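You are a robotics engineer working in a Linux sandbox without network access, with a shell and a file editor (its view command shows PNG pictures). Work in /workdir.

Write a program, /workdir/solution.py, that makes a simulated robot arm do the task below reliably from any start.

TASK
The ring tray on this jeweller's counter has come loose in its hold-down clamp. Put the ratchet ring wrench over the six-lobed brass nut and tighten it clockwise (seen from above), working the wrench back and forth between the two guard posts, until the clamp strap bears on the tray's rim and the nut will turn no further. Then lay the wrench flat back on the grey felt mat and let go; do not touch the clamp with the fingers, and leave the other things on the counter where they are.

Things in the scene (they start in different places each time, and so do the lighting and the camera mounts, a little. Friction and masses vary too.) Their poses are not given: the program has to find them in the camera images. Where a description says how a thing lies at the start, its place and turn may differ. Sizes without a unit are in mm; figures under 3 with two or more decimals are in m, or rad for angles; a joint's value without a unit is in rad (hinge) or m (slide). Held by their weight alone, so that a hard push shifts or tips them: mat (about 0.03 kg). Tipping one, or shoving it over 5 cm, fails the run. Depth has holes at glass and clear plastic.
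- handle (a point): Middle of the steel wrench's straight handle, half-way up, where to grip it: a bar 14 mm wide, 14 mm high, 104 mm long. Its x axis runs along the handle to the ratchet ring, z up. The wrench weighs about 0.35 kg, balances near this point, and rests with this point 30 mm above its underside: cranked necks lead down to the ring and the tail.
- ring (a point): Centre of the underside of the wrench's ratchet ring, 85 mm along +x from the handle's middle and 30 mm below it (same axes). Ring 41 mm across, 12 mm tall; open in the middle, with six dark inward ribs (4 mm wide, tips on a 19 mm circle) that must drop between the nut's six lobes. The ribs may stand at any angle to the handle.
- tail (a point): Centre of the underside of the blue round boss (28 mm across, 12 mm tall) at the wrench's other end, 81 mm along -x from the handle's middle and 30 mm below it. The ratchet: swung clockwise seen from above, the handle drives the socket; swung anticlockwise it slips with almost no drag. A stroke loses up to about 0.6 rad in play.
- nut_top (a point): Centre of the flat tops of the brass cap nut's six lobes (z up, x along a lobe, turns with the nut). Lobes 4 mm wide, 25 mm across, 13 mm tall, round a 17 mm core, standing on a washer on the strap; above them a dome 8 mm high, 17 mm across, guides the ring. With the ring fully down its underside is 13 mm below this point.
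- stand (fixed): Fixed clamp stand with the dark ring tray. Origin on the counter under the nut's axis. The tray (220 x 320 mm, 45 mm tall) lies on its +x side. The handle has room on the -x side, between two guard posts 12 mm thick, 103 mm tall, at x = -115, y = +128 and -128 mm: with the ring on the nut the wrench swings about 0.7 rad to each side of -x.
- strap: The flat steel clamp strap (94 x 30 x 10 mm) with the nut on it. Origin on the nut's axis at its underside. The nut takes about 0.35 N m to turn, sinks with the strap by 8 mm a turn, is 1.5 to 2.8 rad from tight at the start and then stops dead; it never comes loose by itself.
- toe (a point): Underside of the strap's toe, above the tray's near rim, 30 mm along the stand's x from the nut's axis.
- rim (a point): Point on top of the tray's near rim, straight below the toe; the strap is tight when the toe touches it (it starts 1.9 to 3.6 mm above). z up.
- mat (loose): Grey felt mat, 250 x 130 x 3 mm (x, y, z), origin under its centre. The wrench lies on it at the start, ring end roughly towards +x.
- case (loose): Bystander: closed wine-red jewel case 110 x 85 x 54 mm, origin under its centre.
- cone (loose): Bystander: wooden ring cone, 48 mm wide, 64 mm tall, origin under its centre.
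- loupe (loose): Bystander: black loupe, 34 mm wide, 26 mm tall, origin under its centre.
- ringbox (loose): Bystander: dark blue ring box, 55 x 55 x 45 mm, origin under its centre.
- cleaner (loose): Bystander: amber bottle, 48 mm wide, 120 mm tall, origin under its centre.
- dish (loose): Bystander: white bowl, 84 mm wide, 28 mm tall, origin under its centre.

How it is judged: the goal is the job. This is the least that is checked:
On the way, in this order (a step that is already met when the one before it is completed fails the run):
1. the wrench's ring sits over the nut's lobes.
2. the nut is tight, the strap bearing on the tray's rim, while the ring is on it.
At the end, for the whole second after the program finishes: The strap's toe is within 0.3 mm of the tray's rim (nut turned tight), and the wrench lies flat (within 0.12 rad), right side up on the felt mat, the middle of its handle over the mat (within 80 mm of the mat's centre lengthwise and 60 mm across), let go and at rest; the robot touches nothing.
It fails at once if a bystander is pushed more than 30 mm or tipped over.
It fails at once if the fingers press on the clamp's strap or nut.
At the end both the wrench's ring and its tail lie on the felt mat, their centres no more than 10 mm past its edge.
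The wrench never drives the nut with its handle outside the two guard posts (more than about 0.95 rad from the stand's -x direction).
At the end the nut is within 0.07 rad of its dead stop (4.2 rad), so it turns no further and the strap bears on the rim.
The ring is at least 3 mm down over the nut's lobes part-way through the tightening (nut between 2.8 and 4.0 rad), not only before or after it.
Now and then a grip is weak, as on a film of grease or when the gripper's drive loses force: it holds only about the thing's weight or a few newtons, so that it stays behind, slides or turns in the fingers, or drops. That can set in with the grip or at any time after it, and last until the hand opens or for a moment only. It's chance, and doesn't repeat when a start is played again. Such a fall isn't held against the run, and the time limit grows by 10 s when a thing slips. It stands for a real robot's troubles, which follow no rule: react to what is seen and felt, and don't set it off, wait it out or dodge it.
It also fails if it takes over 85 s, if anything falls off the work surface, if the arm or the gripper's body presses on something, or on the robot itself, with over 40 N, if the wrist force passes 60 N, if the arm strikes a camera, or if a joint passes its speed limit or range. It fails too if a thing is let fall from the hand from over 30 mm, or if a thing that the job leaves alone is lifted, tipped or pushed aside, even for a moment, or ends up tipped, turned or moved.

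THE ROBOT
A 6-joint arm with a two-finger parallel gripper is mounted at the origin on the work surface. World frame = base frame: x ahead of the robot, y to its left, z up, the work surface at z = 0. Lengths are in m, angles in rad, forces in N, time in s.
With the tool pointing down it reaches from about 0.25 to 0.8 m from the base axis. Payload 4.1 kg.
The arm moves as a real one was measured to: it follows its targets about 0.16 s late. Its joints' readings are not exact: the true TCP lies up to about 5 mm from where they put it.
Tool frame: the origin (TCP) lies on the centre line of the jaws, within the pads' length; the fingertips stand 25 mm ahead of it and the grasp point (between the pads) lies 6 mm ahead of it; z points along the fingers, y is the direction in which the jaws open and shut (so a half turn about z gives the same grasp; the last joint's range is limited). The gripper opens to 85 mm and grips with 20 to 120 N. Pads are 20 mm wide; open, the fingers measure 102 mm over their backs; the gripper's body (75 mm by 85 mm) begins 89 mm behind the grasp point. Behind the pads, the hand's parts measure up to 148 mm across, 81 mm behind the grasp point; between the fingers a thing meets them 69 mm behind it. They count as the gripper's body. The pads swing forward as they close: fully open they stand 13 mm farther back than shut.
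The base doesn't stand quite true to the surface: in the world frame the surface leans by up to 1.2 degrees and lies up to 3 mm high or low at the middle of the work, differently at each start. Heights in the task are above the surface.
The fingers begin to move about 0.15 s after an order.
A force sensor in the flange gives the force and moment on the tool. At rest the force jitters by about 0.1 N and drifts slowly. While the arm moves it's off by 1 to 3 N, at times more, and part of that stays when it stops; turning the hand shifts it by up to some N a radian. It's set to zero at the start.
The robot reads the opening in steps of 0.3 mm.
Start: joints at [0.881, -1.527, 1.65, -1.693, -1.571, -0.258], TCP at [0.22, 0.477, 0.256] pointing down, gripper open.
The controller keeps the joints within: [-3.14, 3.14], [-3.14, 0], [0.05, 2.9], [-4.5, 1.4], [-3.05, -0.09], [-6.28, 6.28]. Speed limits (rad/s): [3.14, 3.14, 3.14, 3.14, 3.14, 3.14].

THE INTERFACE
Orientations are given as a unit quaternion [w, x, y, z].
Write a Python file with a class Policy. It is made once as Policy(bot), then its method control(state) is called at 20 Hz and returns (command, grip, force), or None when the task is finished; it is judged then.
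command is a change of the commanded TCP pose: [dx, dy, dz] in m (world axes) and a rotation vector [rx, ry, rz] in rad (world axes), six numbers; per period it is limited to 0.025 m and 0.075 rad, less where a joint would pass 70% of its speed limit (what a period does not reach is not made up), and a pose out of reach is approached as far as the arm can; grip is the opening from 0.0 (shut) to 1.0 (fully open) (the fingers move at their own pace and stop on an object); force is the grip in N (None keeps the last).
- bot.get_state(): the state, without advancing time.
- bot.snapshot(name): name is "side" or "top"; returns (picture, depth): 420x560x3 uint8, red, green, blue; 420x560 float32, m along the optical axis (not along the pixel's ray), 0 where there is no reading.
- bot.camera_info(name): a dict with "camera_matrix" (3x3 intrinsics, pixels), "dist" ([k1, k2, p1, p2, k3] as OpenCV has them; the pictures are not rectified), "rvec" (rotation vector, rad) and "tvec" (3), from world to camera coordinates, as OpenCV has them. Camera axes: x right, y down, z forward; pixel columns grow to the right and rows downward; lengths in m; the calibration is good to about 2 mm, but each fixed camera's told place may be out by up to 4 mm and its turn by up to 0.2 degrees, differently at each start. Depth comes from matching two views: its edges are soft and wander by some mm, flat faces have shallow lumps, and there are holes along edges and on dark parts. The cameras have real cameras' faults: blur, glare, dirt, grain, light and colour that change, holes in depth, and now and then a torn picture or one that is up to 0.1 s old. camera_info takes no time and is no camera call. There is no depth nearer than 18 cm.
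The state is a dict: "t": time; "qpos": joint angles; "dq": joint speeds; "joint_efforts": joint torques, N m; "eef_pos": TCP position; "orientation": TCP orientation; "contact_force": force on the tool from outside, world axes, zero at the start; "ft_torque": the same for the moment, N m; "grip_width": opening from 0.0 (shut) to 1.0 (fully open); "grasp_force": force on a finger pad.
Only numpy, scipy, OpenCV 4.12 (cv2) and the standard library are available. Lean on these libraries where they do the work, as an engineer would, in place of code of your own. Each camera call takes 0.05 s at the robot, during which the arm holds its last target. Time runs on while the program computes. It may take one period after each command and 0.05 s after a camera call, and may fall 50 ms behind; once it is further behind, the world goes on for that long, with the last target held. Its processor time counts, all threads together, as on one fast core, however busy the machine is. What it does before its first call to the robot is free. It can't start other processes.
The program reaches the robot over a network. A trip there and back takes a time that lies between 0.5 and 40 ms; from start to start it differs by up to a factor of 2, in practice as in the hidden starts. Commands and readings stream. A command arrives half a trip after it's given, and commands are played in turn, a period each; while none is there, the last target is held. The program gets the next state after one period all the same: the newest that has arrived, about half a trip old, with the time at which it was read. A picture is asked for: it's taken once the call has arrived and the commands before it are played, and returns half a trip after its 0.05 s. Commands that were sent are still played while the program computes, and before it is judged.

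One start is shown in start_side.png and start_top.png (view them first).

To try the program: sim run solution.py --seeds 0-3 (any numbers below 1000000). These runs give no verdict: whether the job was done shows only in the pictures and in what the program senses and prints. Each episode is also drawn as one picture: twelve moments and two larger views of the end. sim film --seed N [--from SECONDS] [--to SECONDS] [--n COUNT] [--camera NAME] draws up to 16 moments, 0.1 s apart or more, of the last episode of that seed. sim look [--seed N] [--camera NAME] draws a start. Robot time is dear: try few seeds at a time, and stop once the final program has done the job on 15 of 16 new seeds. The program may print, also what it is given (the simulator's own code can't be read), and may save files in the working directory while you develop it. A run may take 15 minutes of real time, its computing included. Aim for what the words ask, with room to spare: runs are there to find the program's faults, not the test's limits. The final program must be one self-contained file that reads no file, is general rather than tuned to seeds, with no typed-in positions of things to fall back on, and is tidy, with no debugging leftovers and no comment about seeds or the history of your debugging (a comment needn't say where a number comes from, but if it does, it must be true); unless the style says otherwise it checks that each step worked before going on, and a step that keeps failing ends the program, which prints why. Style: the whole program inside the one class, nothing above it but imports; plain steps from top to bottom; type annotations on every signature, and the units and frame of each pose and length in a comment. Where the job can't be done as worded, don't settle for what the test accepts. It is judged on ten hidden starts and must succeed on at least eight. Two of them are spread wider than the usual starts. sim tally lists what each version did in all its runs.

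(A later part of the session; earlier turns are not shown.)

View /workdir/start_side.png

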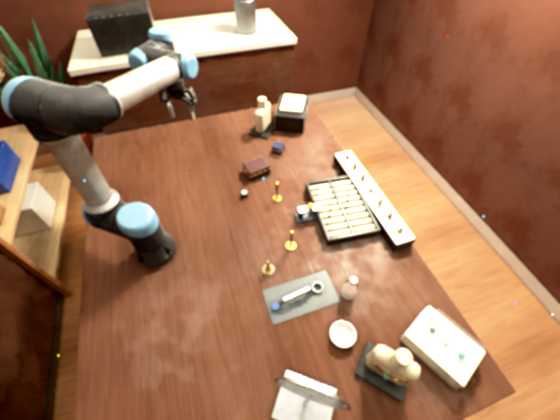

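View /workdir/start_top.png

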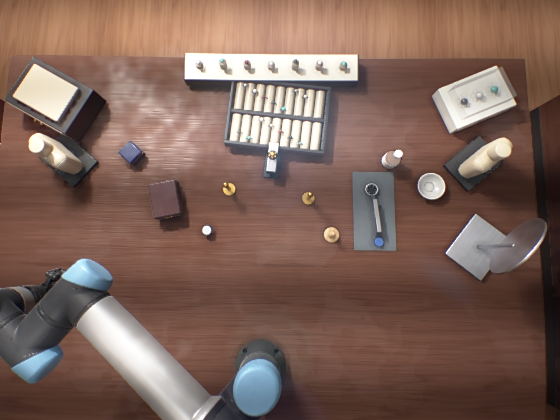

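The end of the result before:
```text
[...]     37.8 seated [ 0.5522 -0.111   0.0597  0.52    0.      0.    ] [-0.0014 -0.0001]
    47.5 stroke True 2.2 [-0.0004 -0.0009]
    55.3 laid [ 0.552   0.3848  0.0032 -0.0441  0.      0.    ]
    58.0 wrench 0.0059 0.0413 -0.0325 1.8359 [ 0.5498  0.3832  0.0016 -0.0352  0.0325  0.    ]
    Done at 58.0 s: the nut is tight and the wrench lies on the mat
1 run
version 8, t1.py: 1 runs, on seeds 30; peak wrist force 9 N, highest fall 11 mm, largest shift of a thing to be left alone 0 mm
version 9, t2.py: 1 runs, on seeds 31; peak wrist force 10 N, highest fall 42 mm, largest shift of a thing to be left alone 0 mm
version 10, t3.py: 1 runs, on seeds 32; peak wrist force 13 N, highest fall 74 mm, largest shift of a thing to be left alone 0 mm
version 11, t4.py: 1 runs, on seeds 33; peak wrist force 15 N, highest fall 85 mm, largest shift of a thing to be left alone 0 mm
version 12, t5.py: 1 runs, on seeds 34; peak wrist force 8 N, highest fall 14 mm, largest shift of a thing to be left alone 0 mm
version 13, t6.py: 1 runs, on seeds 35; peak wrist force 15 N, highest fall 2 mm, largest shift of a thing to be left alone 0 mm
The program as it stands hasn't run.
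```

```bash
cd /workdir; python3 looks.py 94694:5 96816:4 96816:5 33605:4 72938:4 1448:4; python3 pl.py 33605 15 50; python3 - <<'E'
from pl import *
np.set_printoptions(precision=3,suppress=True,linewidth=200)
for f,a,b in(('720',5.9,7.5),('38004',5.6,7.5),('96816',26.5,28)):
    L,K=read('data/r_%s.pkl'%f); print(f)
    print(np.array([[l[2]['t'],l[4][2]*1000-38,l[2]['grasp_force'],l[2]['grip_width']*85,l[2]['contact_force'][2]] for l in L if a<l[2]['t']<b])[::2].T.round(1))
E
```

View /workdir/pics/b.png

View /workdir/pics/a.png

```text
720
[[  5.9   6.    6.1   6.2   6.3   6.4   6.5   6.6   6.7   6.8   6.9   7.    7.1   7.2   7.3   7.4]
 [  3.    3.    3.    3.    3.3   3.5   3.5   3.4   4.2   4.6   4.7   4.6   3.9   2.8   1.6   1.4]
 [  0.    0.    0.    0.   73.4 102.4 102.4  23.7  23.2  23.   23.   23.7  25.3  26.   26.8  26.5]
 [ 50.9  50.9  38.8  24.1  10.    8.8   8.8  12.8  12.8  12.8  12.8  12.8  12.5  12.5  12.5  12.5]
 [  0.4   0.4   0.2   0.3  14.    7.1   6.8  -2.1  -1.8  -2.2  -2.    2.6   3.    3.    2.7  -1.9]]
38004
[[  5.6   5.7   5.8   5.9   6.    6.1   6.2   6.3   6.4   6.5   6.6   6.7   6.8   6.9   7.    7.1   7.2   7.3   7.4]
 [  3.    3.    3.    3.    3.4   3.5   3.5   3.5   4.3   4.6   4.7   4.6   3.8   2.7   1.5   0.4  -0.8  -2.   -2.1]
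 [  0.    0.    0.    0.   76.8 101.1 101.1  22.7  18.8  18.7  18.6  19.   18.7  18.7  18.7  18.7  18.7  22.3  18.5]
 [ 50.9  50.9  38.8  24.1  10.3   9.1   9.1  12.8  13.1  13.1  13.1  13.1  13.1  13.1  13.1  13.1  13.1  13.1  13.4]
 [  0.6   0.7   0.6   0.4  14.6   7.3   7.3  -1.2  -1.2  -1.3  -1.2   2.5   2.7   2.8   2.6   2.8   3.5  11.2  12.9]]
96816
[[ 26.5  26.6  26.7  26.8  26.9  27.   27.1  27.2  27.3  27.4  27.5  27.6  27.7  27.8  27.9]
 [ 28.9  28.7  28.6  28.6  28.5  28.6  28.5  28.7  28.8  28.7  29.5  30.3  30.6  30.7  30.7]
 [  0.    0.    0.    0.    0.    0.    1.3 101.2 101.2  21.5  11.    0.    0.    0.    0. ]
 [ 50.9  50.9  50.9  50.9  46.3  31.6  16.6   8.8   8.8  12.8  13.4  18.1  32.8  47.8  50.9]
 [ -1.4  -1.4  -1.2  -1.3  -1.4  -1.5  -0.8   7.4   6.9  -2.3  -2.1  -1.7  -1.5  -1.7  -1.8]]
```

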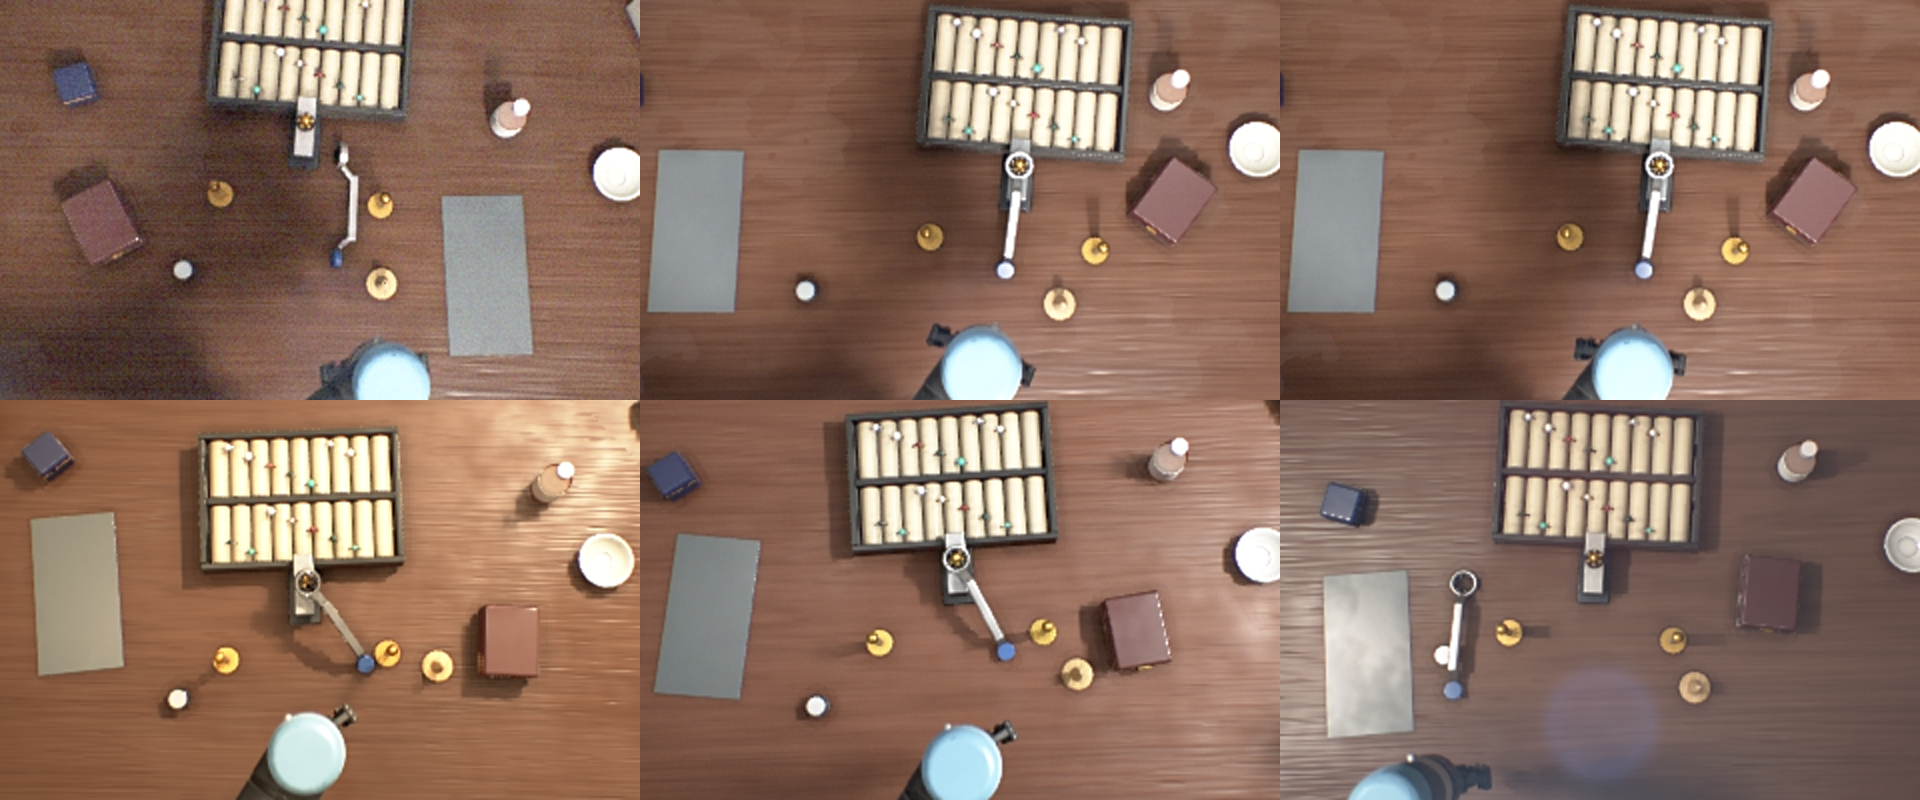

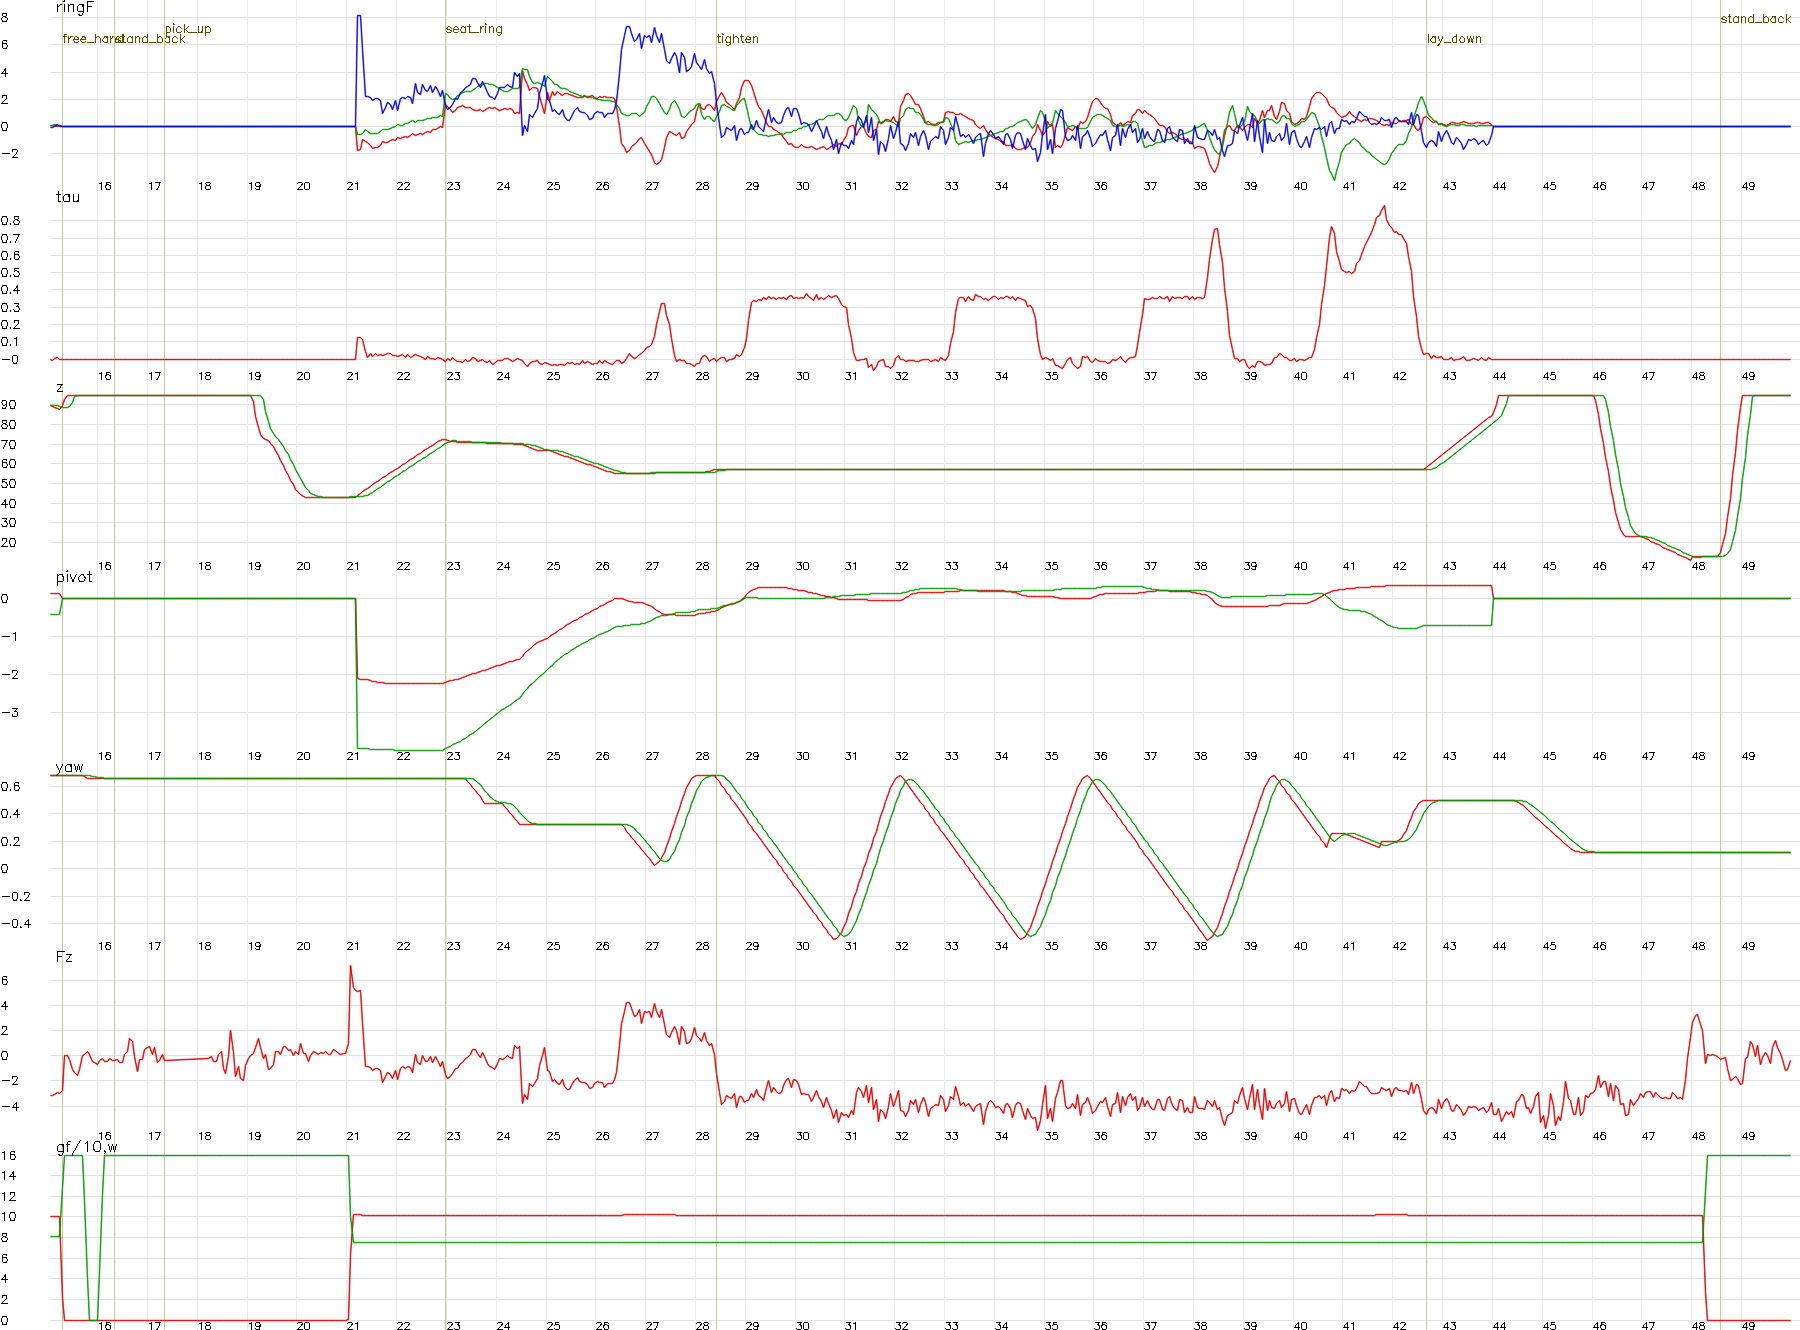

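```bash
cd /workdir; cat > solution.py <<'E'
from typing import Any, Callable, Generator

import cv2
import numpy as np
from scipy.optimize import least_squares
from scipy.spatial.transform import Rotation


class Policy:
    """Tightens the tray clamp's nut with the ratchet wrench and lays the wrench back on its mat.

    Units are m, rad, s, N and N m. Unless a comment says otherwise, lengths and poses are in the
    counter frame: the world frame tilted and raised onto the surface as the top camera sees it.
    A pose is [x, y, z, yaw, pitch, roll]. The wrench's pose is that of the centre of its ring's
    underside, with x from handle to ring. The hand's pose is that of the TCP, with all angles zero
    when it points down and its jaws open along y.
    """

    class Setback(Exception):
        """A step did not work: the wrench has to be put down, found and gripped afresh."""

    Steps = Generator[tuple, None, Any]  # yields one (command, grip, force) per period
    PERIOD = 0.05  # s

    # Distances from the ring's underside in the wrench's frame, m
    RING_TO_HANDLE = 0.085  # along -x, to the handle's middle
    RING_TO_TAIL = 0.166  # along -x
    RING_TO_BALANCE = 0.075  # along -x
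    RING_TOP = 0.012  # along z
    HANDLE_TOP = 0.037  # along z
    RING_TO_TCP = 0.040  # along z, when held
    RING_TO_SENSOR = 0.317  # along z, when held, to the point about which the moments are read

    # Heights of the ring's underside above the counter, m
    ON_MAT = 0.003
    ON_LOBES = 0.072
    OVER_NUT = 0.090
    OVER_POSTS = 0.118

    SWING = 0.6  # rad to each side of the stand's x axis, short of the guard posts
    BITE_TORQUE = 0.15  # N m, above the ratchet's drag and below what turns the nut
    STOP_TORQUE = 0.6  # N m, clearly more than turns the nut
    PROOF_TORQUE = 0.85  # N m; the ratchet skips a tooth at about 1.2
    GRIP_FORCE = 100.0  # N
    OPEN = 0.6  # share of the full opening

    # Height maps
    CELL = 0.004  # m
    CORNER = np.array([0.12, -0.62])  # m, x and y of the first cell
    CELLS = (205, 310)  # along x and y

    def __init__(self, bot: Any) -> None:
        self.bot = bot
        self.camera = bot.camera_info("top")
        pixels = np.mgrid[:420, :560][::-1].reshape(2, -1).T.astype(np.float32)
        rays = cv2.undistortPoints(pixels[:, None], self.camera["camera_matrix"], self.camera["dist"])[:, 0]
        to_camera = cv2.Rodrigues(self.camera["rvec"])[0]
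        self.eye = -self.camera["tvec"] @ to_camera  # m, the camera's place in the world frame
        self.rays = np.c_[rays, np.ones(len(rays))] @ to_camera  # world axes, per m of depth

        self.tilt, self.origin = np.eye(3), np.zeros(3)  # the counter frame in the world frame, origin in m
        self.background = np.zeros(self.CELLS, np.float32)  # m, height map of all but the wrench
        self.nut, self.stand_yaw = np.zeros(2), 0.0  # m, x and y of the nut's axis as seen; rad
        self.mat: np.ndarray | None = None  # [x, y, yaw] of its centre as seen; m, rad
        self.shift = np.zeros(2)  # m, where the camera sees a point less where the arm reports it

        self.state: dict = {}
        self.target = np.zeros(6)  # the hand's commanded pose; m, rad
        self.wrench = np.zeros(6)  # the wrench's commanded pose while it is worked on the nut; m, rad
        self.lever = self.RING_TO_BALANCE  # m, from the TCP to the ring along the wrench's x
        self.grip = 1.0  # share of the full opening
        self.free_loads: list[np.ndarray] = []  # force sensor readings with the wrench in the air
        self.offset = np.zeros((3, 6))  # N and N m, the sensor's offset per [1, cos yaw, sin yaw]
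        self.holding = False
        self.weak = False  # the present grip has lost force
        self.tight = False
        self.steps = self.job()

    def control(self, state: dict) -> tuple | None:
        self.state = state
        return next(self.steps, None)

    # ------------------------------------------------------------------ the job

    def job(self) -> Steps:
        """Runs the steps in order. After a setback it looks again and goes on from how things then lie."""
        self.find_counter()
        for attempt in range(7):
            try:
                if attempt:
                    yield from self.stand_back()
                picture, points = self.look(5)
                wrench = self.find_wrench(picture, points)
                if self.mat is None:
                    self.survey(picture, points, wrench)
                if self.tight and self.lies_on_mat(wrench):
                    self.report("done, the wrench lies flat on the mat")
                    return
                yield from self.pick_up(wrench)
                if not self.tight:
                    if not self.on_nut():
                        yield from self.sight_ring()
                        yield from self.bring_to_nut()
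                    yield from self.seat_ring()
                    yield from self.tighten()
                yield from self.lay_down()
            except self.Setback as why:
                self.report(f"setback, {why}")
                yield from self.free_hand()
        self.report("giving up after the setbacks above")

    def find_counter(self) -> None:
        """Fits a plane to the counter's surface, which sets the counter frame."""
        points = self.look(2)[1]  # m, world frame so far
        near = points[(abs(points - [0.5, 0, 0]) < [0.3, 0.5, 0.03]).all(axis=1)][::3]
        terms, flat = np.c_[near[:, :2], np.ones(len(near))], np.ones(len(near), bool)
        for tolerance in (0.010, 0.005, 0.003, 0.003):  # m
            plane = np.linalg.lstsq(terms[flat], near[flat, 2], rcond=None)[0]
            flat = abs(terms @ plane - near[:, 2]) < tolerance
        self.tilt = Rotation.from_rotvec([plane[1], -plane[0], 0]).as_matrix()
        self.origin = np.array([0, 0, plane[2]])
        self.target = self.hand_pose()

    def survey(self, picture: np.ndarray, points: np.ndarray, wrench: np.ndarray) -> None:
        """Finds the nut and the mat, and keeps a height map of everything but the wrench."""
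        heights = self.height_map(points)
        yaws = np.arange(-0.8, 0.81, 0.04)  # rad
        rough, self.stand_yaw, misfit = self.match(heights.clip(0, 0.1), self.stand_shape, yaws, 0.3)
        if misfit > 0.016:  # m
            raise self.Setback("the clamp stand is not to be seen")
        brass = picture @ np.float32([1, 0, -1])
        fine, score = self.find_round(brass, np.r_[rough, self.ON_LOBES - 0.003], [9, 13, 20], [1, 0, 0])
        self.nut = fine if score > 0.5 else rough
        self.mat = self.find_mat(picture, heights, wrench)
        x, y = self.cells_about(self.middle_of(wrench), wrench[3])  # m, from the handle's middle
        self.background = np.where((abs(x) < 0.12) & (abs(y) < 0.034), np.float32(self.ON_MAT), heights)

    def pick_up(self, wrench: np.ndarray) -> Steps:
        """Grips the wrench, whose pose is as the camera sees it, and lifts it or, on the nut, brings it level."""
        self.lever, self.grip = self.choose_lever(wrench), self.OPEN
        self.wrench = wrench - np.r_[self.shift, 0, 0, 0, 0]
        grasp = self.hand_for(self.wrench)
        above = grasp + [0, 0, 0.03, 0, 0, 0]  # m
        yield from self.travel(grasp)
        yield from self.move(above, speed=0.25)
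        yield from self.move(grasp, speed=0.05)
        yield from self.settle()
        self.grip = 0.0
        for _ in range(round(1.2 / self.PERIOD)):
            yield from self.step(self.target)
            if self.state["grasp_force"] > 0.8 * self.GRIP_FORCE:
                break
        self.holding, self.weak = True, False
        if not self.on_nut():
            yield from self.move(above, speed=0.08)
            return
        while self.wrench[4]:
            self.wrench[4] -= np.clip(self.wrench[4], -0.01, 0.01)  # rad
            yield from self.comply(0.0004 * self.ring_load()[0][2], 0.0)

    def choose_lever(self, wrench: np.ndarray) -> float:
        """How far from the ring to grip (m): at the balance point, or as near it as the open fingers have room."""
        for lever in self.RING_TO_BALANCE + np.array([0, 0.012, -0.012, 0.024, -0.024, 0.036]):
            tips = self.point_on(wrench, [-lever, 0, self.RING_TO_TCP - 0.025])  # m
            x, y = self.cells_about(tips[:2], wrench[3])  # m, from between the fingertips
            underside = tips[2] + 2.0 * (abs(y) - 0.036).clip(0)  # m; the hand widens above its fingertips
            if (self.background < underside - 0.004)[(abs(x) < 0.022) & (abs(y) < 0.075)].all():
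                return lever
        return self.RING_TO_BALANCE

    def sight_ring(self) -> Steps:
        """Shows the ring to the camera at two yaws, which tells the camera's shift from the grip's error."""
        spot = self.eye[:2] + [0.04, 0]  # m, close enough under the camera for the wrist not to hide the ring
        self.free_loads = []
        terms, errors = [], []
        for yaw in (0.75, -0.75) if self.target[3] > 0 else (-0.75, 0.75):  # rad
            yield from self.travel(self.hand_for(np.r_[spot, self.OVER_POSTS, yaw, 0, 0]))
            yield from self.settle()
            expected = self.wrench_pose()
            errors += list(self.find_held_ring(*self.look(3), expected) - expected[:2])  # m
            terms += [[1, 0, np.cos(yaw)], [0, 1, np.sin(yaw)]]
        fit = np.linalg.lstsq(terms, errors, rcond=None)[0]
        self.shift, self.lever = fit[:2], self.lever + fit[2]

    def bring_to_nut(self) -> Steps:
        """Holds the ring over the nut, handle at the start of a stroke, and zeroes the force sensor there."""
        self.wrench = np.r_[self.nut - self.shift, self.OVER_NUT, self.stand_yaw + self.SWING, 0, 0]
        yield from self.travel(self.hand_for(self.wrench))
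        yield from self.move(self.hand_for(self.wrench), speed=0.1)
        yield from self.settle()
        yield from self.tare()

    def seat_ring(self) -> Steps:
        """Presses the ring on lightly and turns it until its ribs have dropped between the lobes and bite."""
        for _ in range(3):
            yield from self.press_down()
            while self.wrench[3] > self.stand_yaw - self.SWING and self.ring_load()[1] < self.BITE_TORQUE:
                if self.ring_load()[0][2] < 2.5:  # N
                    yield from self.press_down()
                yield from self.comply(self.pressing_speed(), -0.45)
            bites = self.ring_load()[1] >= self.BITE_TORQUE
            yield from self.swing_to(self.stand_yaw + self.SWING, press=True)
            yield from self.press_down()
            if bites and self.wrench[2] < self.ON_LOBES - 0.003:
                for _ in range(4):  # 2 mm up, so as not to rub on the washer
                    yield from self.comply(0.01, 0.0)
                return
        raise self.Setback("the ring does not drop over the lobes")

    def press_down(self) -> Steps:
        """Lowers the ring until it bears on something."""
        bearing = 0  # periods
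        while bearing < 3:
            if self.wrench[2] < self.ON_LOBES - 0.023:  # m, below the washer
                raise self.Setback("the ring missed the nut")
            yield from self.comply(self.pressing_speed(), 0.0)
            bearing = bearing + 1 if self.ring_load()[0][2] > 2.5 else 0  # N

    def pressing_speed(self) -> float:
        """Upward speed (m/s) that brings the ring down to bear with 5 N."""
        load = self.ring_load()[0][2]  # N
        return -0.009 if load < 1.5 else 0.0004 * (load - 5.0)

    def tighten(self) -> Steps:
        """Works the handle to and fro until the nut stops, then makes sure with a slow, harder push."""
        start = self.stand_yaw + self.SWING  # rad
        for stroke in range(1, 9):
            stopped = yield from self.drive(0.5, self.STOP_TORQUE)
            if stopped and (yield from self.drive(0.15, self.PROOF_TORQUE)):
                self.tight = True
                self.report(f"the nut is tight after {stroke} strokes")
                yield from self.swing_to(min(self.wrench[3] + 0.3, start))  # rad, takes the load off the ribs
                return
            yield from self.swing_to(start)
        raise self.Setback("the nut does not come tight")

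    def drive(self, rate: float, limit: float) -> Steps:
        """Swings clockwise at `rate` rad/s. Returns whether the torque reached `limit` N m within the stroke."""
        start, greatest = self.wrench[3], 0.0  # rad, N m
        while self.wrench[3] > self.stand_yaw - self.SWING:
            greatest = max(greatest, self.ring_load()[1])
            if greatest > limit:
                relieved = self.hand_pose()[3] + 0.02  # rad; the arm lags, so the target has run ahead
                for _ in range(7):
                    yield from self.comply(0.0, min(relieved - self.wrench[3], 0.065) / self.PERIOD)
                return True
            yield from self.comply(0.0, -rate)
        if greatest < self.BITE_TORQUE and start - self.wrench[3] > self.SWING:
            raise self.Setback("the wrench swings without turning the nut")
        return False

    def swing_to(self, yaw: float, press: bool = False) -> Steps:
        """Swings the handle back about the nut to a yaw (rad), pressing the ring down if asked."""
        for turn in self.profile(abs(yaw - self.wrench[3]) / 1.1) * (yaw - self.wrench[3]):  # rad
            yield from self.comply(self.pressing_speed() if press else 0.0, turn / self.PERIOD)

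    def lay_down(self) -> Steps:
        """Takes the wrench off the nut if it is there, and lays it along the middle of the mat."""
        if self.on_nut():
            yield from self.lift_off()
        yaw = self.mat[2] + np.pi * np.round((self.target[3] - self.mat[2]) / np.pi)  # rad
        ring = self.mat[:2] - self.shift + self.RING_TO_HANDLE * np.array([np.cos(yaw), np.sin(yaw)])  # m
        yield from self.travel(self.hand_for(np.r_[ring, self.ON_MAT, yaw, 0, 0]))
        yield from self.set_down()

    def lift_off(self) -> Steps:
        """Draws the ring up off the nut, pulling with no more than about 8 N."""
        for _ in range(round(4 / self.PERIOD)):
            if not self.on_nut():
                return
            yield from self.comply(0.02 if self.ring_load()[0][2] > -8 else -0.005, 0.0)
        raise self.Setback("the ring is stuck on the nut")

    def set_down(self) -> Steps:
        """Lowers the wrench until it rests on the mat or the counter, and lets go."""
        above = self.target.copy()
        above[2] = min(above[2], self.ON_MAT + 0.02 + self.RING_TO_TCP)  # m
        yield from self.move(above, speed=0.15)
        yield from self.wait(0.3)
        resting = self.state["contact_force"][2] + 5  # N
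        while self.state["contact_force"][2] < resting and self.wrench_pose()[2] > -0.005:  # m
            yield from self.step(self.target - [0, 0, 0.0006, 0, 0, 0])  # m
        yield from self.step(self.target + [0, 0, 0.002, 0, 0, 0])  # m, takes back the target's lead
        yield from self.let_go()

    def let_go(self) -> Steps:
        self.holding, self.grip = False, self.OPEN
        yield from self.wait(0.5)

    def free_hand(self) -> Steps:
        """After a setback, lays a held wrench on the mat or, with a weak grip, leaves it at the nearest safe place."""
        for _ in range(2):
            self.wrench = self.wrench_pose()
            stays_on_nut = self.weak and self.on_nut() and self.wrench[2] < self.ON_LOBES + 0.003  # m
            if stays_on_nut or not self.holding:
                break
            x, y = self.cells_about(self.middle_of(self.wrench) + self.shift, self.wrench[3])  # m
            clear_below = self.background[(abs(x) < 0.11) & (abs(y) < 0.028)].max(initial=0) < 0.01  # m
            try:
                yield from self.set_down() if self.weak and clear_below else self.lay_down()
                return
            except self.Setback as why:
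                self.report(f"setback, {why}")
        yield from self.let_go()

    def stand_back(self) -> Steps:
        """Takes the empty hand out of the camera's way: in towards the base, or aside if it is near that already."""
        bearing = np.arctan2(self.target[1], self.target[0])  # rad
        if np.linalg.norm(self.target[:2]) < 0.42:  # m
            bearing += 1.0 if bearing < 0.4 else -1.0
        place = 0.29 * np.array([np.cos(bearing), np.sin(bearing)])  # m
        yield from self.travel(np.r_[place, 0, self.target[3], 0, 0])
        yield from self.wait(0.2)

    def on_nut(self) -> bool:
        """Whether the held wrench's ring is down round the nut or its dome."""
        wrench = self.wrench_pose()
        centred = np.linalg.norm(wrench[:2] + self.shift - self.nut) < 0.012  # m
        return bool(centred and wrench[2] < self.OVER_NUT - 0.006)  # m

    def lies_on_mat(self, wrench: np.ndarray) -> bool:
        """Whether a wrench seen at this pose lies flat with its ring and tail on the mat."""
        ends = np.array([wrench[:3], self.point_on(wrench, [-self.RING_TO_TAIL, 0, 0])])
        from_centre = Rotation.from_euler("z", -self.mat[2]).apply(ends - [*self.mat[:2], self.ON_MAT])
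        return bool((abs(from_centre) < [0.12, 0.06, 0.008]).all())  # m, mat frame

    def report(self, news: str) -> None:
        print(f"{self.state['t']:.1f} s: {news}")

    # ------------------------------------------------------------------ motion and touch

    def step(self, pose: np.ndarray) -> Steps:
        """Commands the hand to a nearby pose for one period, and watches the grip."""
        turn = Rotation.from_euler("ZYX", pose[3:]) * Rotation.from_euler("ZYX", self.target[3:]).inv()
        command = np.r_[self.tilt @ (pose[:3] - self.target[:3]), self.tilt @ turn.as_rotvec()]  # m, rad, world axes
        self.target = pose.copy()
        yield command, self.grip, self.GRIP_FORCE
        if self.holding and self.state["grip_width"] < 0.03:
            self.holding = False
            raise self.Setback("the wrench is not in the fingers")
        if self.holding and not self.weak and self.state["grasp_force"] < 0.5 * self.GRIP_FORCE:
            self.weak = True
            raise self.Setback("the grip has gone weak")

    def wait(self, seconds: float) -> Steps:
        for _ in range(round(seconds / self.PERIOD)):
            yield from self.step(self.target)
            self.record_free_load()

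    def profile(self, seconds: float) -> np.ndarray:
        """Each period's share of a move that would take `seconds` at full speed, with soft start and stop."""
        shares = np.convolve(np.ones(int(seconds / self.PERIOD) + 1), np.ones(6))
        return shares / shares.sum()

    def move(self, goal: np.ndarray, speed: float = 0.35) -> Steps:
        """Moves the hand straight to a pose at `speed` m/s, and backs off if it presses down or is held back."""
        way = goal - self.target
        if abs(way).max() < 1e-4:
            return
        for share in self.profile(max(np.linalg.norm(way[:3]) / speed, np.linalg.norm(way[3:]) / 1.25)):
            yield from self.step(self.target + share * way)
            self.record_free_load()
            upward = self.state["contact_force"][2]  # N, world z
            if (way[2] < 0 and upward > 10) or (way[2] > 0 and upward < -20):
                back = self.hand_pose()[:3] - [0, 0, 0.004 * np.sign(way[2])] - self.target[:3]  # m
                periods = int(np.linalg.norm(back) / 0.02) + 1
                for _ in range(periods):
                    yield from self.step(self.target + np.r_[back / periods, 0, 0, 0])
                raise self.Setback("the hand met something on its way")

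    def travel(self, goal: np.ndarray) -> Steps:
        """Takes the hand to above a pose, high enough for a held wrench to clear what stands on the way."""
        way = goal[:2] - self.target[:2]  # m
        x, y = self.cells_about((goal[:2] + self.target[:2]) / 2, np.arctan2(way[1], way[0]))  # m, from midway
        swept = np.hypot((abs(x) - np.linalg.norm(way) / 2).clip(0), y) < 0.125  # m
        height = max(self.background[swept].max(initial=0) + 0.015, self.OVER_POSTS) + self.RING_TO_TCP  # m
        if self.target[2] < height - 0.005:
            yield from self.move(np.r_[self.target[:2], height, self.target[3:]], speed=0.25)
        yield from self.move(np.r_[goal[:2], height, goal[3:]])

    def settle(self) -> Steps:
        """Waits for the arm to catch up, and makes up any part of the last move that it did not take."""
        goal = self.target
        for _ in range(3):
            yield from self.wait(0.4)
            error = abs(self.hand_pose() - goal)
            if error[:3].max() < 0.003 and error[3:].max() < 0.015:  # m, rad
                return
            yield from self.wait(0.2)
            self.target = self.hand_pose()
            yield from self.move(goal, speed=0.05)
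        raise self.Setback("the arm does not reach its target")

    def comply(self, rise: float, turn: float) -> Steps:
        """For one period, raises (m/s) and turns (rad/s) the wrench about its ring, giving way to sideways force."""
        force = self.ring_load()[0][:2]  # N
        size = np.linalg.norm(force)
        drift = force / max(size, 1e-6) * np.clip(0.0005 * (size - 1.0), 0, 0.008)  # m/s
        self.wrench[:4] += np.r_[drift, rise, turn] * self.PERIOD
        yield from self.step(self.hand_for(self.wrench))

    def raw_load(self) -> np.ndarray:
        """[1, cos yaw, sin yaw, force (N), moment (N m)] as read now, in the counter's axes."""
        yaw = self.hand_pose()[3]
        force, moment = self.state["contact_force"] @ self.tilt, self.state["ft_torque"] @ self.tilt
        return np.r_[1, np.cos(yaw), np.sin(yaw), force, moment]

    def record_free_load(self) -> None:
        if self.holding and self.target[2] > self.OVER_NUT + self.RING_TO_TCP - 0.004:  # m
            self.free_loads.append(self.raw_load())

    def tare(self) -> Steps:
        """Fits the sensor's offset, part of which turns with the hand, to the readings taken in the air."""
        yield from self.wait(0.2)
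        loads = np.array(self.free_loads)
        self.offset = np.linalg.lstsq(loads[:, :3], loads[:, 3:], rcond=None)[0]
        self.offset[0] += np.mean(loads[-4:, 3:] - loads[-4:, :3] @ self.offset, axis=0)

    def ring_load(self) -> tuple[np.ndarray, float]:
        """Force on the ring (N, counter axes) and the anticlockwise torque about its axis (N m).

        The sideways force is worked out from the moments, which are much less noisy than the forces.
        """
        raw = self.raw_load()
        load = raw[3:] - raw[:3] @ self.offset
        arm = self.lever * raw[1:3]  # m, from the hand's axis to the ring's
        upward = load[2]
        along_x = -(load[4] + arm[0] * upward) / self.RING_TO_SENSOR
        along_y = (load[3] - arm[1] * upward) / self.RING_TO_SENSOR
        return np.array([along_x, along_y, upward]), load[5] - arm[0] * along_y + arm[1] * along_x

    # ------------------------------------------------------------------ poses (m and rad, counter frame)

    def hand_pose(self) -> np.ndarray:
        """The hand's pose as the arm reports it, its yaw within half a turn of the target's."""
        tool = Rotation.from_quat(self.state["orientation"], scalar_first=True).as_matrix()
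        angles = Rotation.from_matrix(self.tilt.T @ tool * [1, -1, -1]).as_euler("ZYX")
        angles[0] += 2 * np.pi * np.round((self.target[3] - angles[0]) / (2 * np.pi))
        return np.r_[(self.state["eef_pos"] - self.origin) @ self.tilt, angles]

    def point_on(self, pose: np.ndarray, local: list[float]) -> np.ndarray:
        """Position of the point that lies at `local` (m) in the pose's own frame."""
        return pose[:3] + Rotation.from_euler("ZYX", pose[3:]).apply(local)

    def middle_of(self, wrench: np.ndarray) -> np.ndarray:
        """x and y of the handle's middle for a pose of the wrench."""
        return self.point_on(wrench, [-self.RING_TO_HANDLE, 0, 0])[:2]

    def hand_for(self, wrench: np.ndarray) -> np.ndarray:
        """The hand's pose that holds the wrench at the given pose."""
        return np.r_[self.point_on(wrench, [-self.lever, 0, self.RING_TO_TCP]), wrench[3:]]

    def wrench_pose(self) -> np.ndarray:
        """The held wrench's pose once the hand is at its target."""
        return np.r_[self.point_on(self.target, [self.lever, 0, -self.RING_TO_TCP]), self.target[3:]]

    # ------------------------------------------------------------------ finding things

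    def find_wrench(self, picture: np.ndarray, points: np.ndarray) -> np.ndarray:
        """The wrench's pose: roughly from its shape in the depth, then finely from its ring and blue tail."""
        relief = (self.height_map(points) - self.background).clip(0, 0.05)  # m
        middle, yaw, misfit = self.match(relief, self.wrench_shape, np.arange(-np.pi, np.pi, np.pi / 30), 0.116)
        top, slope = self.measure_handle(points, middle, yaw)
        handle = np.r_[middle, top, yaw, -slope, 0]  # pose of the middle of the handle's top
        score, wrench = self.refine_wrench(picture, handle)
        other_score, other = self.refine_wrench(picture, np.r_[middle, top, yaw + np.pi, slope, 0])
        shows_in_colour = max(score, other_score) > 1.1
        if top < self.HANDLE_TOP - 0.008 or not (shows_in_colour or misfit < 0.007):  # m
            raise self.Setback("the wrench is not to be seen lying right side up")
        if not shows_in_colour:
            wrench = np.r_[self.point_on(handle, [self.RING_TO_HANDLE, 0, -self.HANDLE_TOP]), handle[3:]]
        elif other_score > score:
            wrench = other
        wrench[3] = (wrench[3] + np.pi / 2) % (2 * np.pi) - np.pi / 2  # rad, well within the last joint's range
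        if top < self.HANDLE_TOP + self.ON_MAT + 0.006 and abs(slope) < 0.1:  # m, rad: it lies flat
            wrench[2], wrench[4] = self.ON_MAT, 0.0
            if self.mat is not None and not self.lies_on_mat(wrench):
                wrench[2] = 0.0
        return wrench

    def measure_handle(self, points: np.ndarray, middle: np.ndarray, yaw: float) -> tuple[float, float]:
        """Height (m) of the handle's top at its middle (x, y), and the angle (rad) at which it rises along the yaw."""
        local = Rotation.from_euler("z", -yaw).apply(points - [*middle, 0])  # m, from under the handle's middle
        local = local[(abs(local) < [0.045, 0.012, 0.14]).all(axis=1)]
        slices = [local[abs(local[:, 0] - x) < 0.003] for x in np.arange(-0.042, 0.043, 0.006)]
        ridge = np.array([part[part[:, 2].argmax()] for part in slices if len(part)])
        if len(ridge) < 8:
            raise self.Setback("the wrench is not to be seen")
        rise, top = np.polyfit(ridge[:, 0], ridge[:, 2], 1)
        return top, np.arctan(rise)

    def refine_wrench(self, picture: np.ndarray, handle: np.ndarray) -> tuple[float, np.ndarray]:
        """How well ring and tail show (0 to 2) for a rough pose of the handle's top, and the wrench's pose by them."""
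        ring = self.point_on(handle, [self.RING_TO_HANDLE, 0, self.RING_TOP - self.HANDLE_TOP])  # m
        tail = self.point_on(handle, [self.RING_TO_HANDLE - self.RING_TO_TAIL, 0, 0.008 - self.HANDLE_TOP])  # m
        ring[:2], ring_score = self.find_ring(picture, ring)
        tail[:2], tail_score = self.find_round(picture @ np.float32([-1, 0, 1]), tail, [12, 16, 20], [1, 0, 0])
        angles = [np.arctan2(ring[1] - tail[1], ring[0] - tail[0]), handle[4], 0]  # rad
        fits = abs(np.linalg.norm(ring - tail) - self.RING_TO_TAIL) < 0.008 and ring_score > 0.4
        underside = self.point_on(np.r_[ring, angles], [0, 0, -self.RING_TOP])  # m
        return fits * (ring_score + tail_score), np.r_[underside, angles]

    def find_held_ring(self, picture: np.ndarray, points: np.ndarray, expected: np.ndarray) -> np.ndarray:
        """x and y (m) of the held wrench's ring: from the picture, or from the depth alone where glare hides it."""
        guess = expected[:3] + [*self.shift, self.RING_TOP]  # m
        away = points - guess  # m
        rim = points[(np.hypot(away[:, 0], away[:, 1]) < 0.033) & (away[:, 2] > -0.032) & (away[:, 2] < 0.012), :2]
        if len(rim) < 15:
            raise self.Setback("the wrench has shifted in the fingers")
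        rough = least_squares(self.off_rim, guess[:2], args=(rim,), loss="cauchy", f_scale=0.004).x
        fine, score = self.find_ring(picture, np.r_[rough, guess[2]])
        return fine if score > 0.33 and np.linalg.norm(fine - rough) < 0.008 else rough

    def off_rim(self, centre: np.ndarray, points: np.ndarray) -> np.ndarray:
        """Distances (m) of points (x, y) from the middle of the wall of a ring with this centre."""
        return np.linalg.norm(points - centre, axis=1) - 0.017

    def find_ring(self, picture: np.ndarray, top: np.ndarray) -> tuple[np.ndarray, float]:
        """Centre and correlation of the ring's bright rim, near a guess (x, y, z in m) of its top's centre."""
        return self.find_round(picture.mean(axis=2), top, [15, 17.5, 20, 22], [-1, 1, 1, -1])

    def find_mat(self, picture: np.ndarray, heights: np.ndarray, wrench: np.ndarray) -> np.ndarray:
        """[x, y, yaw] of the mat, the grey rectangle under the wrench; if it does not show, the wrench's own place."""
        redness = (picture[..., 0] - picture[..., 1]) / (picture.sum(axis=2) + 30)
        redness = self.project(redness, *self.cells_about(np.zeros(2), 0.0), self.ON_MAT)
        x, y = self.cells_about(self.middle_of(wrench), wrench[3])  # m, from the handle's middle
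        flat = (heights < 0.008) & (np.hypot(x, y) < 0.22)
        felt, wood = np.median(redness[flat & (abs(x) < 0.08) & (abs(y) < 0.035)]), np.median(redness[flat])
        likeness = ((felt + wood - 2 * redness) / max(wood - felt, 1e-3)).clip(-1, 1) * flat
        centre, yaw, misfit = self.match(likeness, self.mat_shape, wrench[3] + np.arange(-0.6, 0.61, 0.05), 0.17)
        return np.r_[centre, yaw] if misfit < 0.6 else np.r_[self.middle_of(wrench), wrench[3]]

    def stand_shape(self, x: np.ndarray, y: np.ndarray) -> tuple[np.ndarray, np.ndarray]:
        """Height (m) of posts, nut, strap and tray at x, y (m, stand frame), and where it is known."""
        to_post = np.hypot(x + 0.115, abs(y) - 0.128)
        strap = (abs(x + 0.008) < 0.047) & (abs(y) < 0.015)
        tray = (x > 0.024) & (abs(y) < 0.16)
        height = np.select([to_post < 0.007, np.hypot(x, y) < 0.012, strap, tray], [0.09, 0.076, 0.058, 0.038])
        within = (abs(x - 0.057) < 0.187) & (abs(y) < 0.175)
        return height, within & ((x > 0.01) | (abs(y) < 0.035) | (to_post < 0.015))

    def wrench_shape(self, x: np.ndarray, y: np.ndarray) -> tuple[np.ndarray, np.ndarray]:
        """Height (m) of the wrench on the mat at x, y (m, from the handle's middle), and where it is known."""
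        ends = (abs(np.hypot(x - 0.085, y) - 0.016) < 0.0045) | (np.hypot(x + 0.081, y) < 0.014)
        bar = np.interp(abs(x), [0.052, 0.068], [0.04, 0.016])
        height = np.select([(abs(x) < 0.068) & (abs(y) < 0.007), ends], [bar, 0.015], self.ON_MAT)
        return height, (abs(x) < 0.112) & (abs(y) < 0.026)

    def mat_shape(self, x: np.ndarray, y: np.ndarray) -> tuple[np.ndarray, np.ndarray]:
        """1 on the mat and -1 on a border round it at x, y (m, mat frame), and where that is known."""
        beyond = np.maximum(abs(x) - 0.125, abs(y) - 0.065)
        return np.where(beyond < 0, 1.0, -1.0), beyond < 0.02

    # ------------------------------------------------------------------ pictures and maps

    def look(self, count: int) -> tuple[np.ndarray, np.ndarray]:
        """Mean of several pictures from the top camera, and the points of their depth (m, counter frame)."""
        pictures, depths = zip(*(self.bot.snapshot("top") for _ in range(count)))
        readings = np.count_nonzero(depths, axis=0).ravel()
        seen = readings > count / 2
        depth = np.sum(depths, axis=0).ravel()[seen] / readings[seen]  # m along the optical axis
        points = self.eye + self.rays[seen] * depth[:, None]  # m, world frame
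        return np.mean(pictures, axis=0, dtype=np.float32), (points - self.origin) @ self.tilt

    def height_map(self, points: np.ndarray) -> np.ndarray:
        """Mean height (m) of the points in each cell, with small gaps filled and the arm left out."""
        cells = np.round((points[:, :2] - self.CORNER) / self.CELL).astype(int)
        inside = ((cells >= 0) & (cells < self.CELLS)).all(axis=1) & (points[:, 2] < 0.14)  # m
        index = np.ravel_multi_index(cells[inside].T, self.CELLS)
        sums = [np.bincount(index, weights, np.prod(self.CELLS)).reshape(self.CELLS).astype(np.float32)
                for weights in (points[inside, 2], None)]
        total, number = (grid + 0.02 * cv2.GaussianBlur(grid, (0, 0), 1.5) for grid in sums)
        return total / (number + np.float32(1e-9))

    def cells_about(self, centre: np.ndarray, yaw: float) -> tuple[np.ndarray, np.ndarray]:
        """x and y (m) of every map cell in a frame with the given centre (m) and yaw (rad)."""
        x, y = np.indices(self.CELLS) * self.CELL + (self.CORNER - centre)[:, None, None]
        return np.cos(yaw) * x + np.sin(yaw) * y, np.cos(yaw) * y - np.sin(yaw) * x

    def project(self, channel: np.ndarray, x: np.ndarray, y: np.ndarray, height: float) -> np.ndarray:
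        """A picture channel's values at the points (x, y, height) (m, counter frame)."""
        world = np.dstack([x, y, np.full_like(x, height)]).reshape(-1, 3) @ self.tilt.T + self.origin
        lens = [self.camera[key] for key in ("rvec", "tvec", "camera_matrix", "dist")]
        pixels = cv2.projectPoints(world, *lens)[0].reshape(*x.shape, 2).astype(np.float32)
        return cv2.remap(channel, pixels, None, cv2.INTER_CUBIC)

    def match(self, grid: np.ndarray, shape: Callable, yaws: np.ndarray,
              reach: float) -> tuple[np.ndarray, float, float]:
        """Position (m), yaw (rad) and rms misfit at which a shape of radius `reach` (m) fits a map best."""
        half = round(reach / self.CELL)
        x, y = np.mgrid[-half:half + 1, -half:half + 1] * self.CELL
        padded = np.pad(grid.astype(np.float32), half)
        fits = []
        for yaw in yaws:
            values, known = shape(np.cos(yaw) * x + np.sin(yaw) * y, np.cos(yaw) * y - np.sin(yaw) * x)
            template = cv2.GaussianBlur(values.astype(np.float32), (0, 0), 0.8)
            squares = cv2.matchTemplate(padded, template, cv2.TM_SQDIFF, mask=known.astype(np.float32))
            least, _, (column, row), _ = cv2.minMaxLoc(squares)
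            fits.append((least / known.sum(), row, column, yaw))
        least, row, column, yaw = min(fits)
        return self.CORNER + self.CELL * np.array([row, column]), yaw, np.sqrt(max(least, 0))

    def find_round(self, channel: np.ndarray, guess: np.ndarray, radii: list[float],
                   levels: list[float]) -> tuple[np.ndarray, float]:
        """Centre (x, y in m) and correlation of a round pattern, `levels` at `radii` (mm), near a guess (x, y, z)."""
        spacing, search = 0.0005, 28  # m; samples to each side
        half = round(radii[-1] / 1000 / spacing) + search
        x, y = np.mgrid[-half:half + 1, -half:half + 1] * spacing  # m, from the guess
        patch = self.project(channel, x + guess[0], y + guess[1], guess[2])
        radius = 1000 * np.hypot(x, y)[search:-search, search:-search]  # mm
        scores = cv2.matchTemplate(patch, np.interp(radius, radii, levels).astype(np.float32), cv2.TM_CCOEFF_NORMED,
                                   mask=(radius <= radii[-1]).astype(np.float32))
        _, score, _, (column, row) = cv2.minMaxLoc(np.nan_to_num(scores, posinf=0, neginf=0))
        return guess[:2] + (np.array([row, column]) - search) * spacing, score
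E
awk 'length>120' solution.py; sed -i 's/p.look()/p.look(5)/' off.py; python3 off.py | cut -c1-130
. ./mk.sh; mk t1.py tighten 5.2 9 0.19; sim run t1.py --seeds 36
python3 - <<'E'
# lobe phase of the nut relative to the stand, first vs last picture of finished runs
from pl import *
exec(open('solution.py').read())
class Bot:
    def __init__(s,c): s.c=c
    def camera_info(s,c): return s.c
for f in '58347 80415 94101 51947 720 38004 77396 3199 72938 37321'.split():
    L,K=read('data/r_%s.pkl'%f); _,t,pic,pts,tg,tilt,org,cam=K[-1]; p=Policy(Bot(cam)); p.tilt,p.origin=tilt,org
    H=p.height_map(K[1][3]).clip(0,.1); r,sy,_=p.match(H,p.stand_shape,np.arange(-.3,.31,.01),.3); out=[]
    for k in(K[1],K[-1]):
        im=k[2].astype(np.float32); c,_=p.find_round(im@np.float32([1,0,-1]),np.r_[r,.069],[9,13,20],[1,0,0])
        R,A=np.meshgrid(np.linspace(.0095,.0135,8),np.linspace(0,2*np.pi,120,endpoint=False))
        v=p.project(np.ascontiguousarray(im[...,0]),c[0]+R*np.cos(A+sy),c[1]+R*np.sin(A+sy),.07); out.append(np.angle((v*np.exp(6j*A)).sum())/6)
    print(f,np.round(out,2))
E
```

```text
0 [ 0.4153 -0.1947  0.003   2.9269  0.      0.    ] [0.536  0.0295] -0.15999999999999948 True 0.075 2.1668409210000004
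1 [ 0.3972 -0.1916  0.003   3.0554  0.      0.    ] [0.5725 0.066 ] -0.03999999999999937 True 0.075 2.049001807
2 [ 0.4174 -0.2353  0.003   3.4193  0.      0.    ] [0.5205 0.0905] 6.661338147750939e-16 True 0.075 2.0647480949999997
3 [0.3638 0.3742 0.003  3.0126 0.     0.    ] [0.525  0.0775] 0.20000000000000084 True 0.075 2.3520749489999995
4 [0.5338 0.3971 0.003  0.2189 0.     0.    ] [ 0.6365 -0.0015] -0.1999999999999995 True 0.075 2.481410972999999
5 [ 0.4988 -0.2768  0.003  -0.0623  0.      0.    ] [0.5255 0.082 ] 0.08000000000000074 True 0.075 2.147554103000001
6 [ 0.5857 -0.3824  0.003   0.4336  0.      0.    ] [0.6155 0.03  ] -0.11999999999999944 True 0.075 2.274960631000001
7 [ 0.5868  0.3156  0.003  -0.3434  0.      0.    ] [ 0.532 -0.041] 0.08000000000000074 True 0.075 2.135242423000001
8 [ 0.5113 -0.264   0.003   0.0121  0.      0.    ] [ 0.6335 -0.016 ] 0.0400000000000007 True 0.075 2.392769226000002
9 [ 0.5618 -0.2255  0.003   0.006   0.      0.    ] [0.564 0.07 ] 0.0400000000000007 True 0.075 2.567282498000001
10 [ 0.5869  0.2545  0.003  -0.0302  0.      0.    ] [ 0.547 -0.055] 0.12000000000000077 True 0.075 2.4573223330000005
11 [ 0.6135 -0.315   0.003  -0.021   0.      0.    ] [0.484  0.0395] -0.11999999999999944 True 0.075 2.2893440310000024
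seed 36: ran (60.5 s, 3.1 s of it while the program computed)
  peaks (forces smoothed over 0.04 s; joint_speed as a share of its limit): {'wrist_N': 21.25, 'joint_speed': 0.47}
  printed:
    log /workdir/data/r_62578.pkl
    24.8 s: setback, the grip has gone weak
    26.7 s: setback, the wrench is not to be seen
    29.1 s: setback, the wrench is not to be seen lying right side up
    31.8 s: setback, the wrench is not to be seen lying right side up
    49.9 s: the nut is tight after 2 strokes
    58.5 s: done, the wrench lies flat on the mat
seed 36 drawn, picture: /workdir/pics/film_38_36.png
1 run
58347 [-0.11 -0.04]
80415 [-0.38 -0.02]
94101 [-0.3  -0.01]
51947 [-0.09 -0.04]
720 [-0.47 -0.04]
38004 [-0.28 -0.03]
77396 [-0.11 -0.03]
3199 [ 0.15 -0.03]
72938 [ 0.3  -0.02]
37321 [-0.17  0.  ]
```

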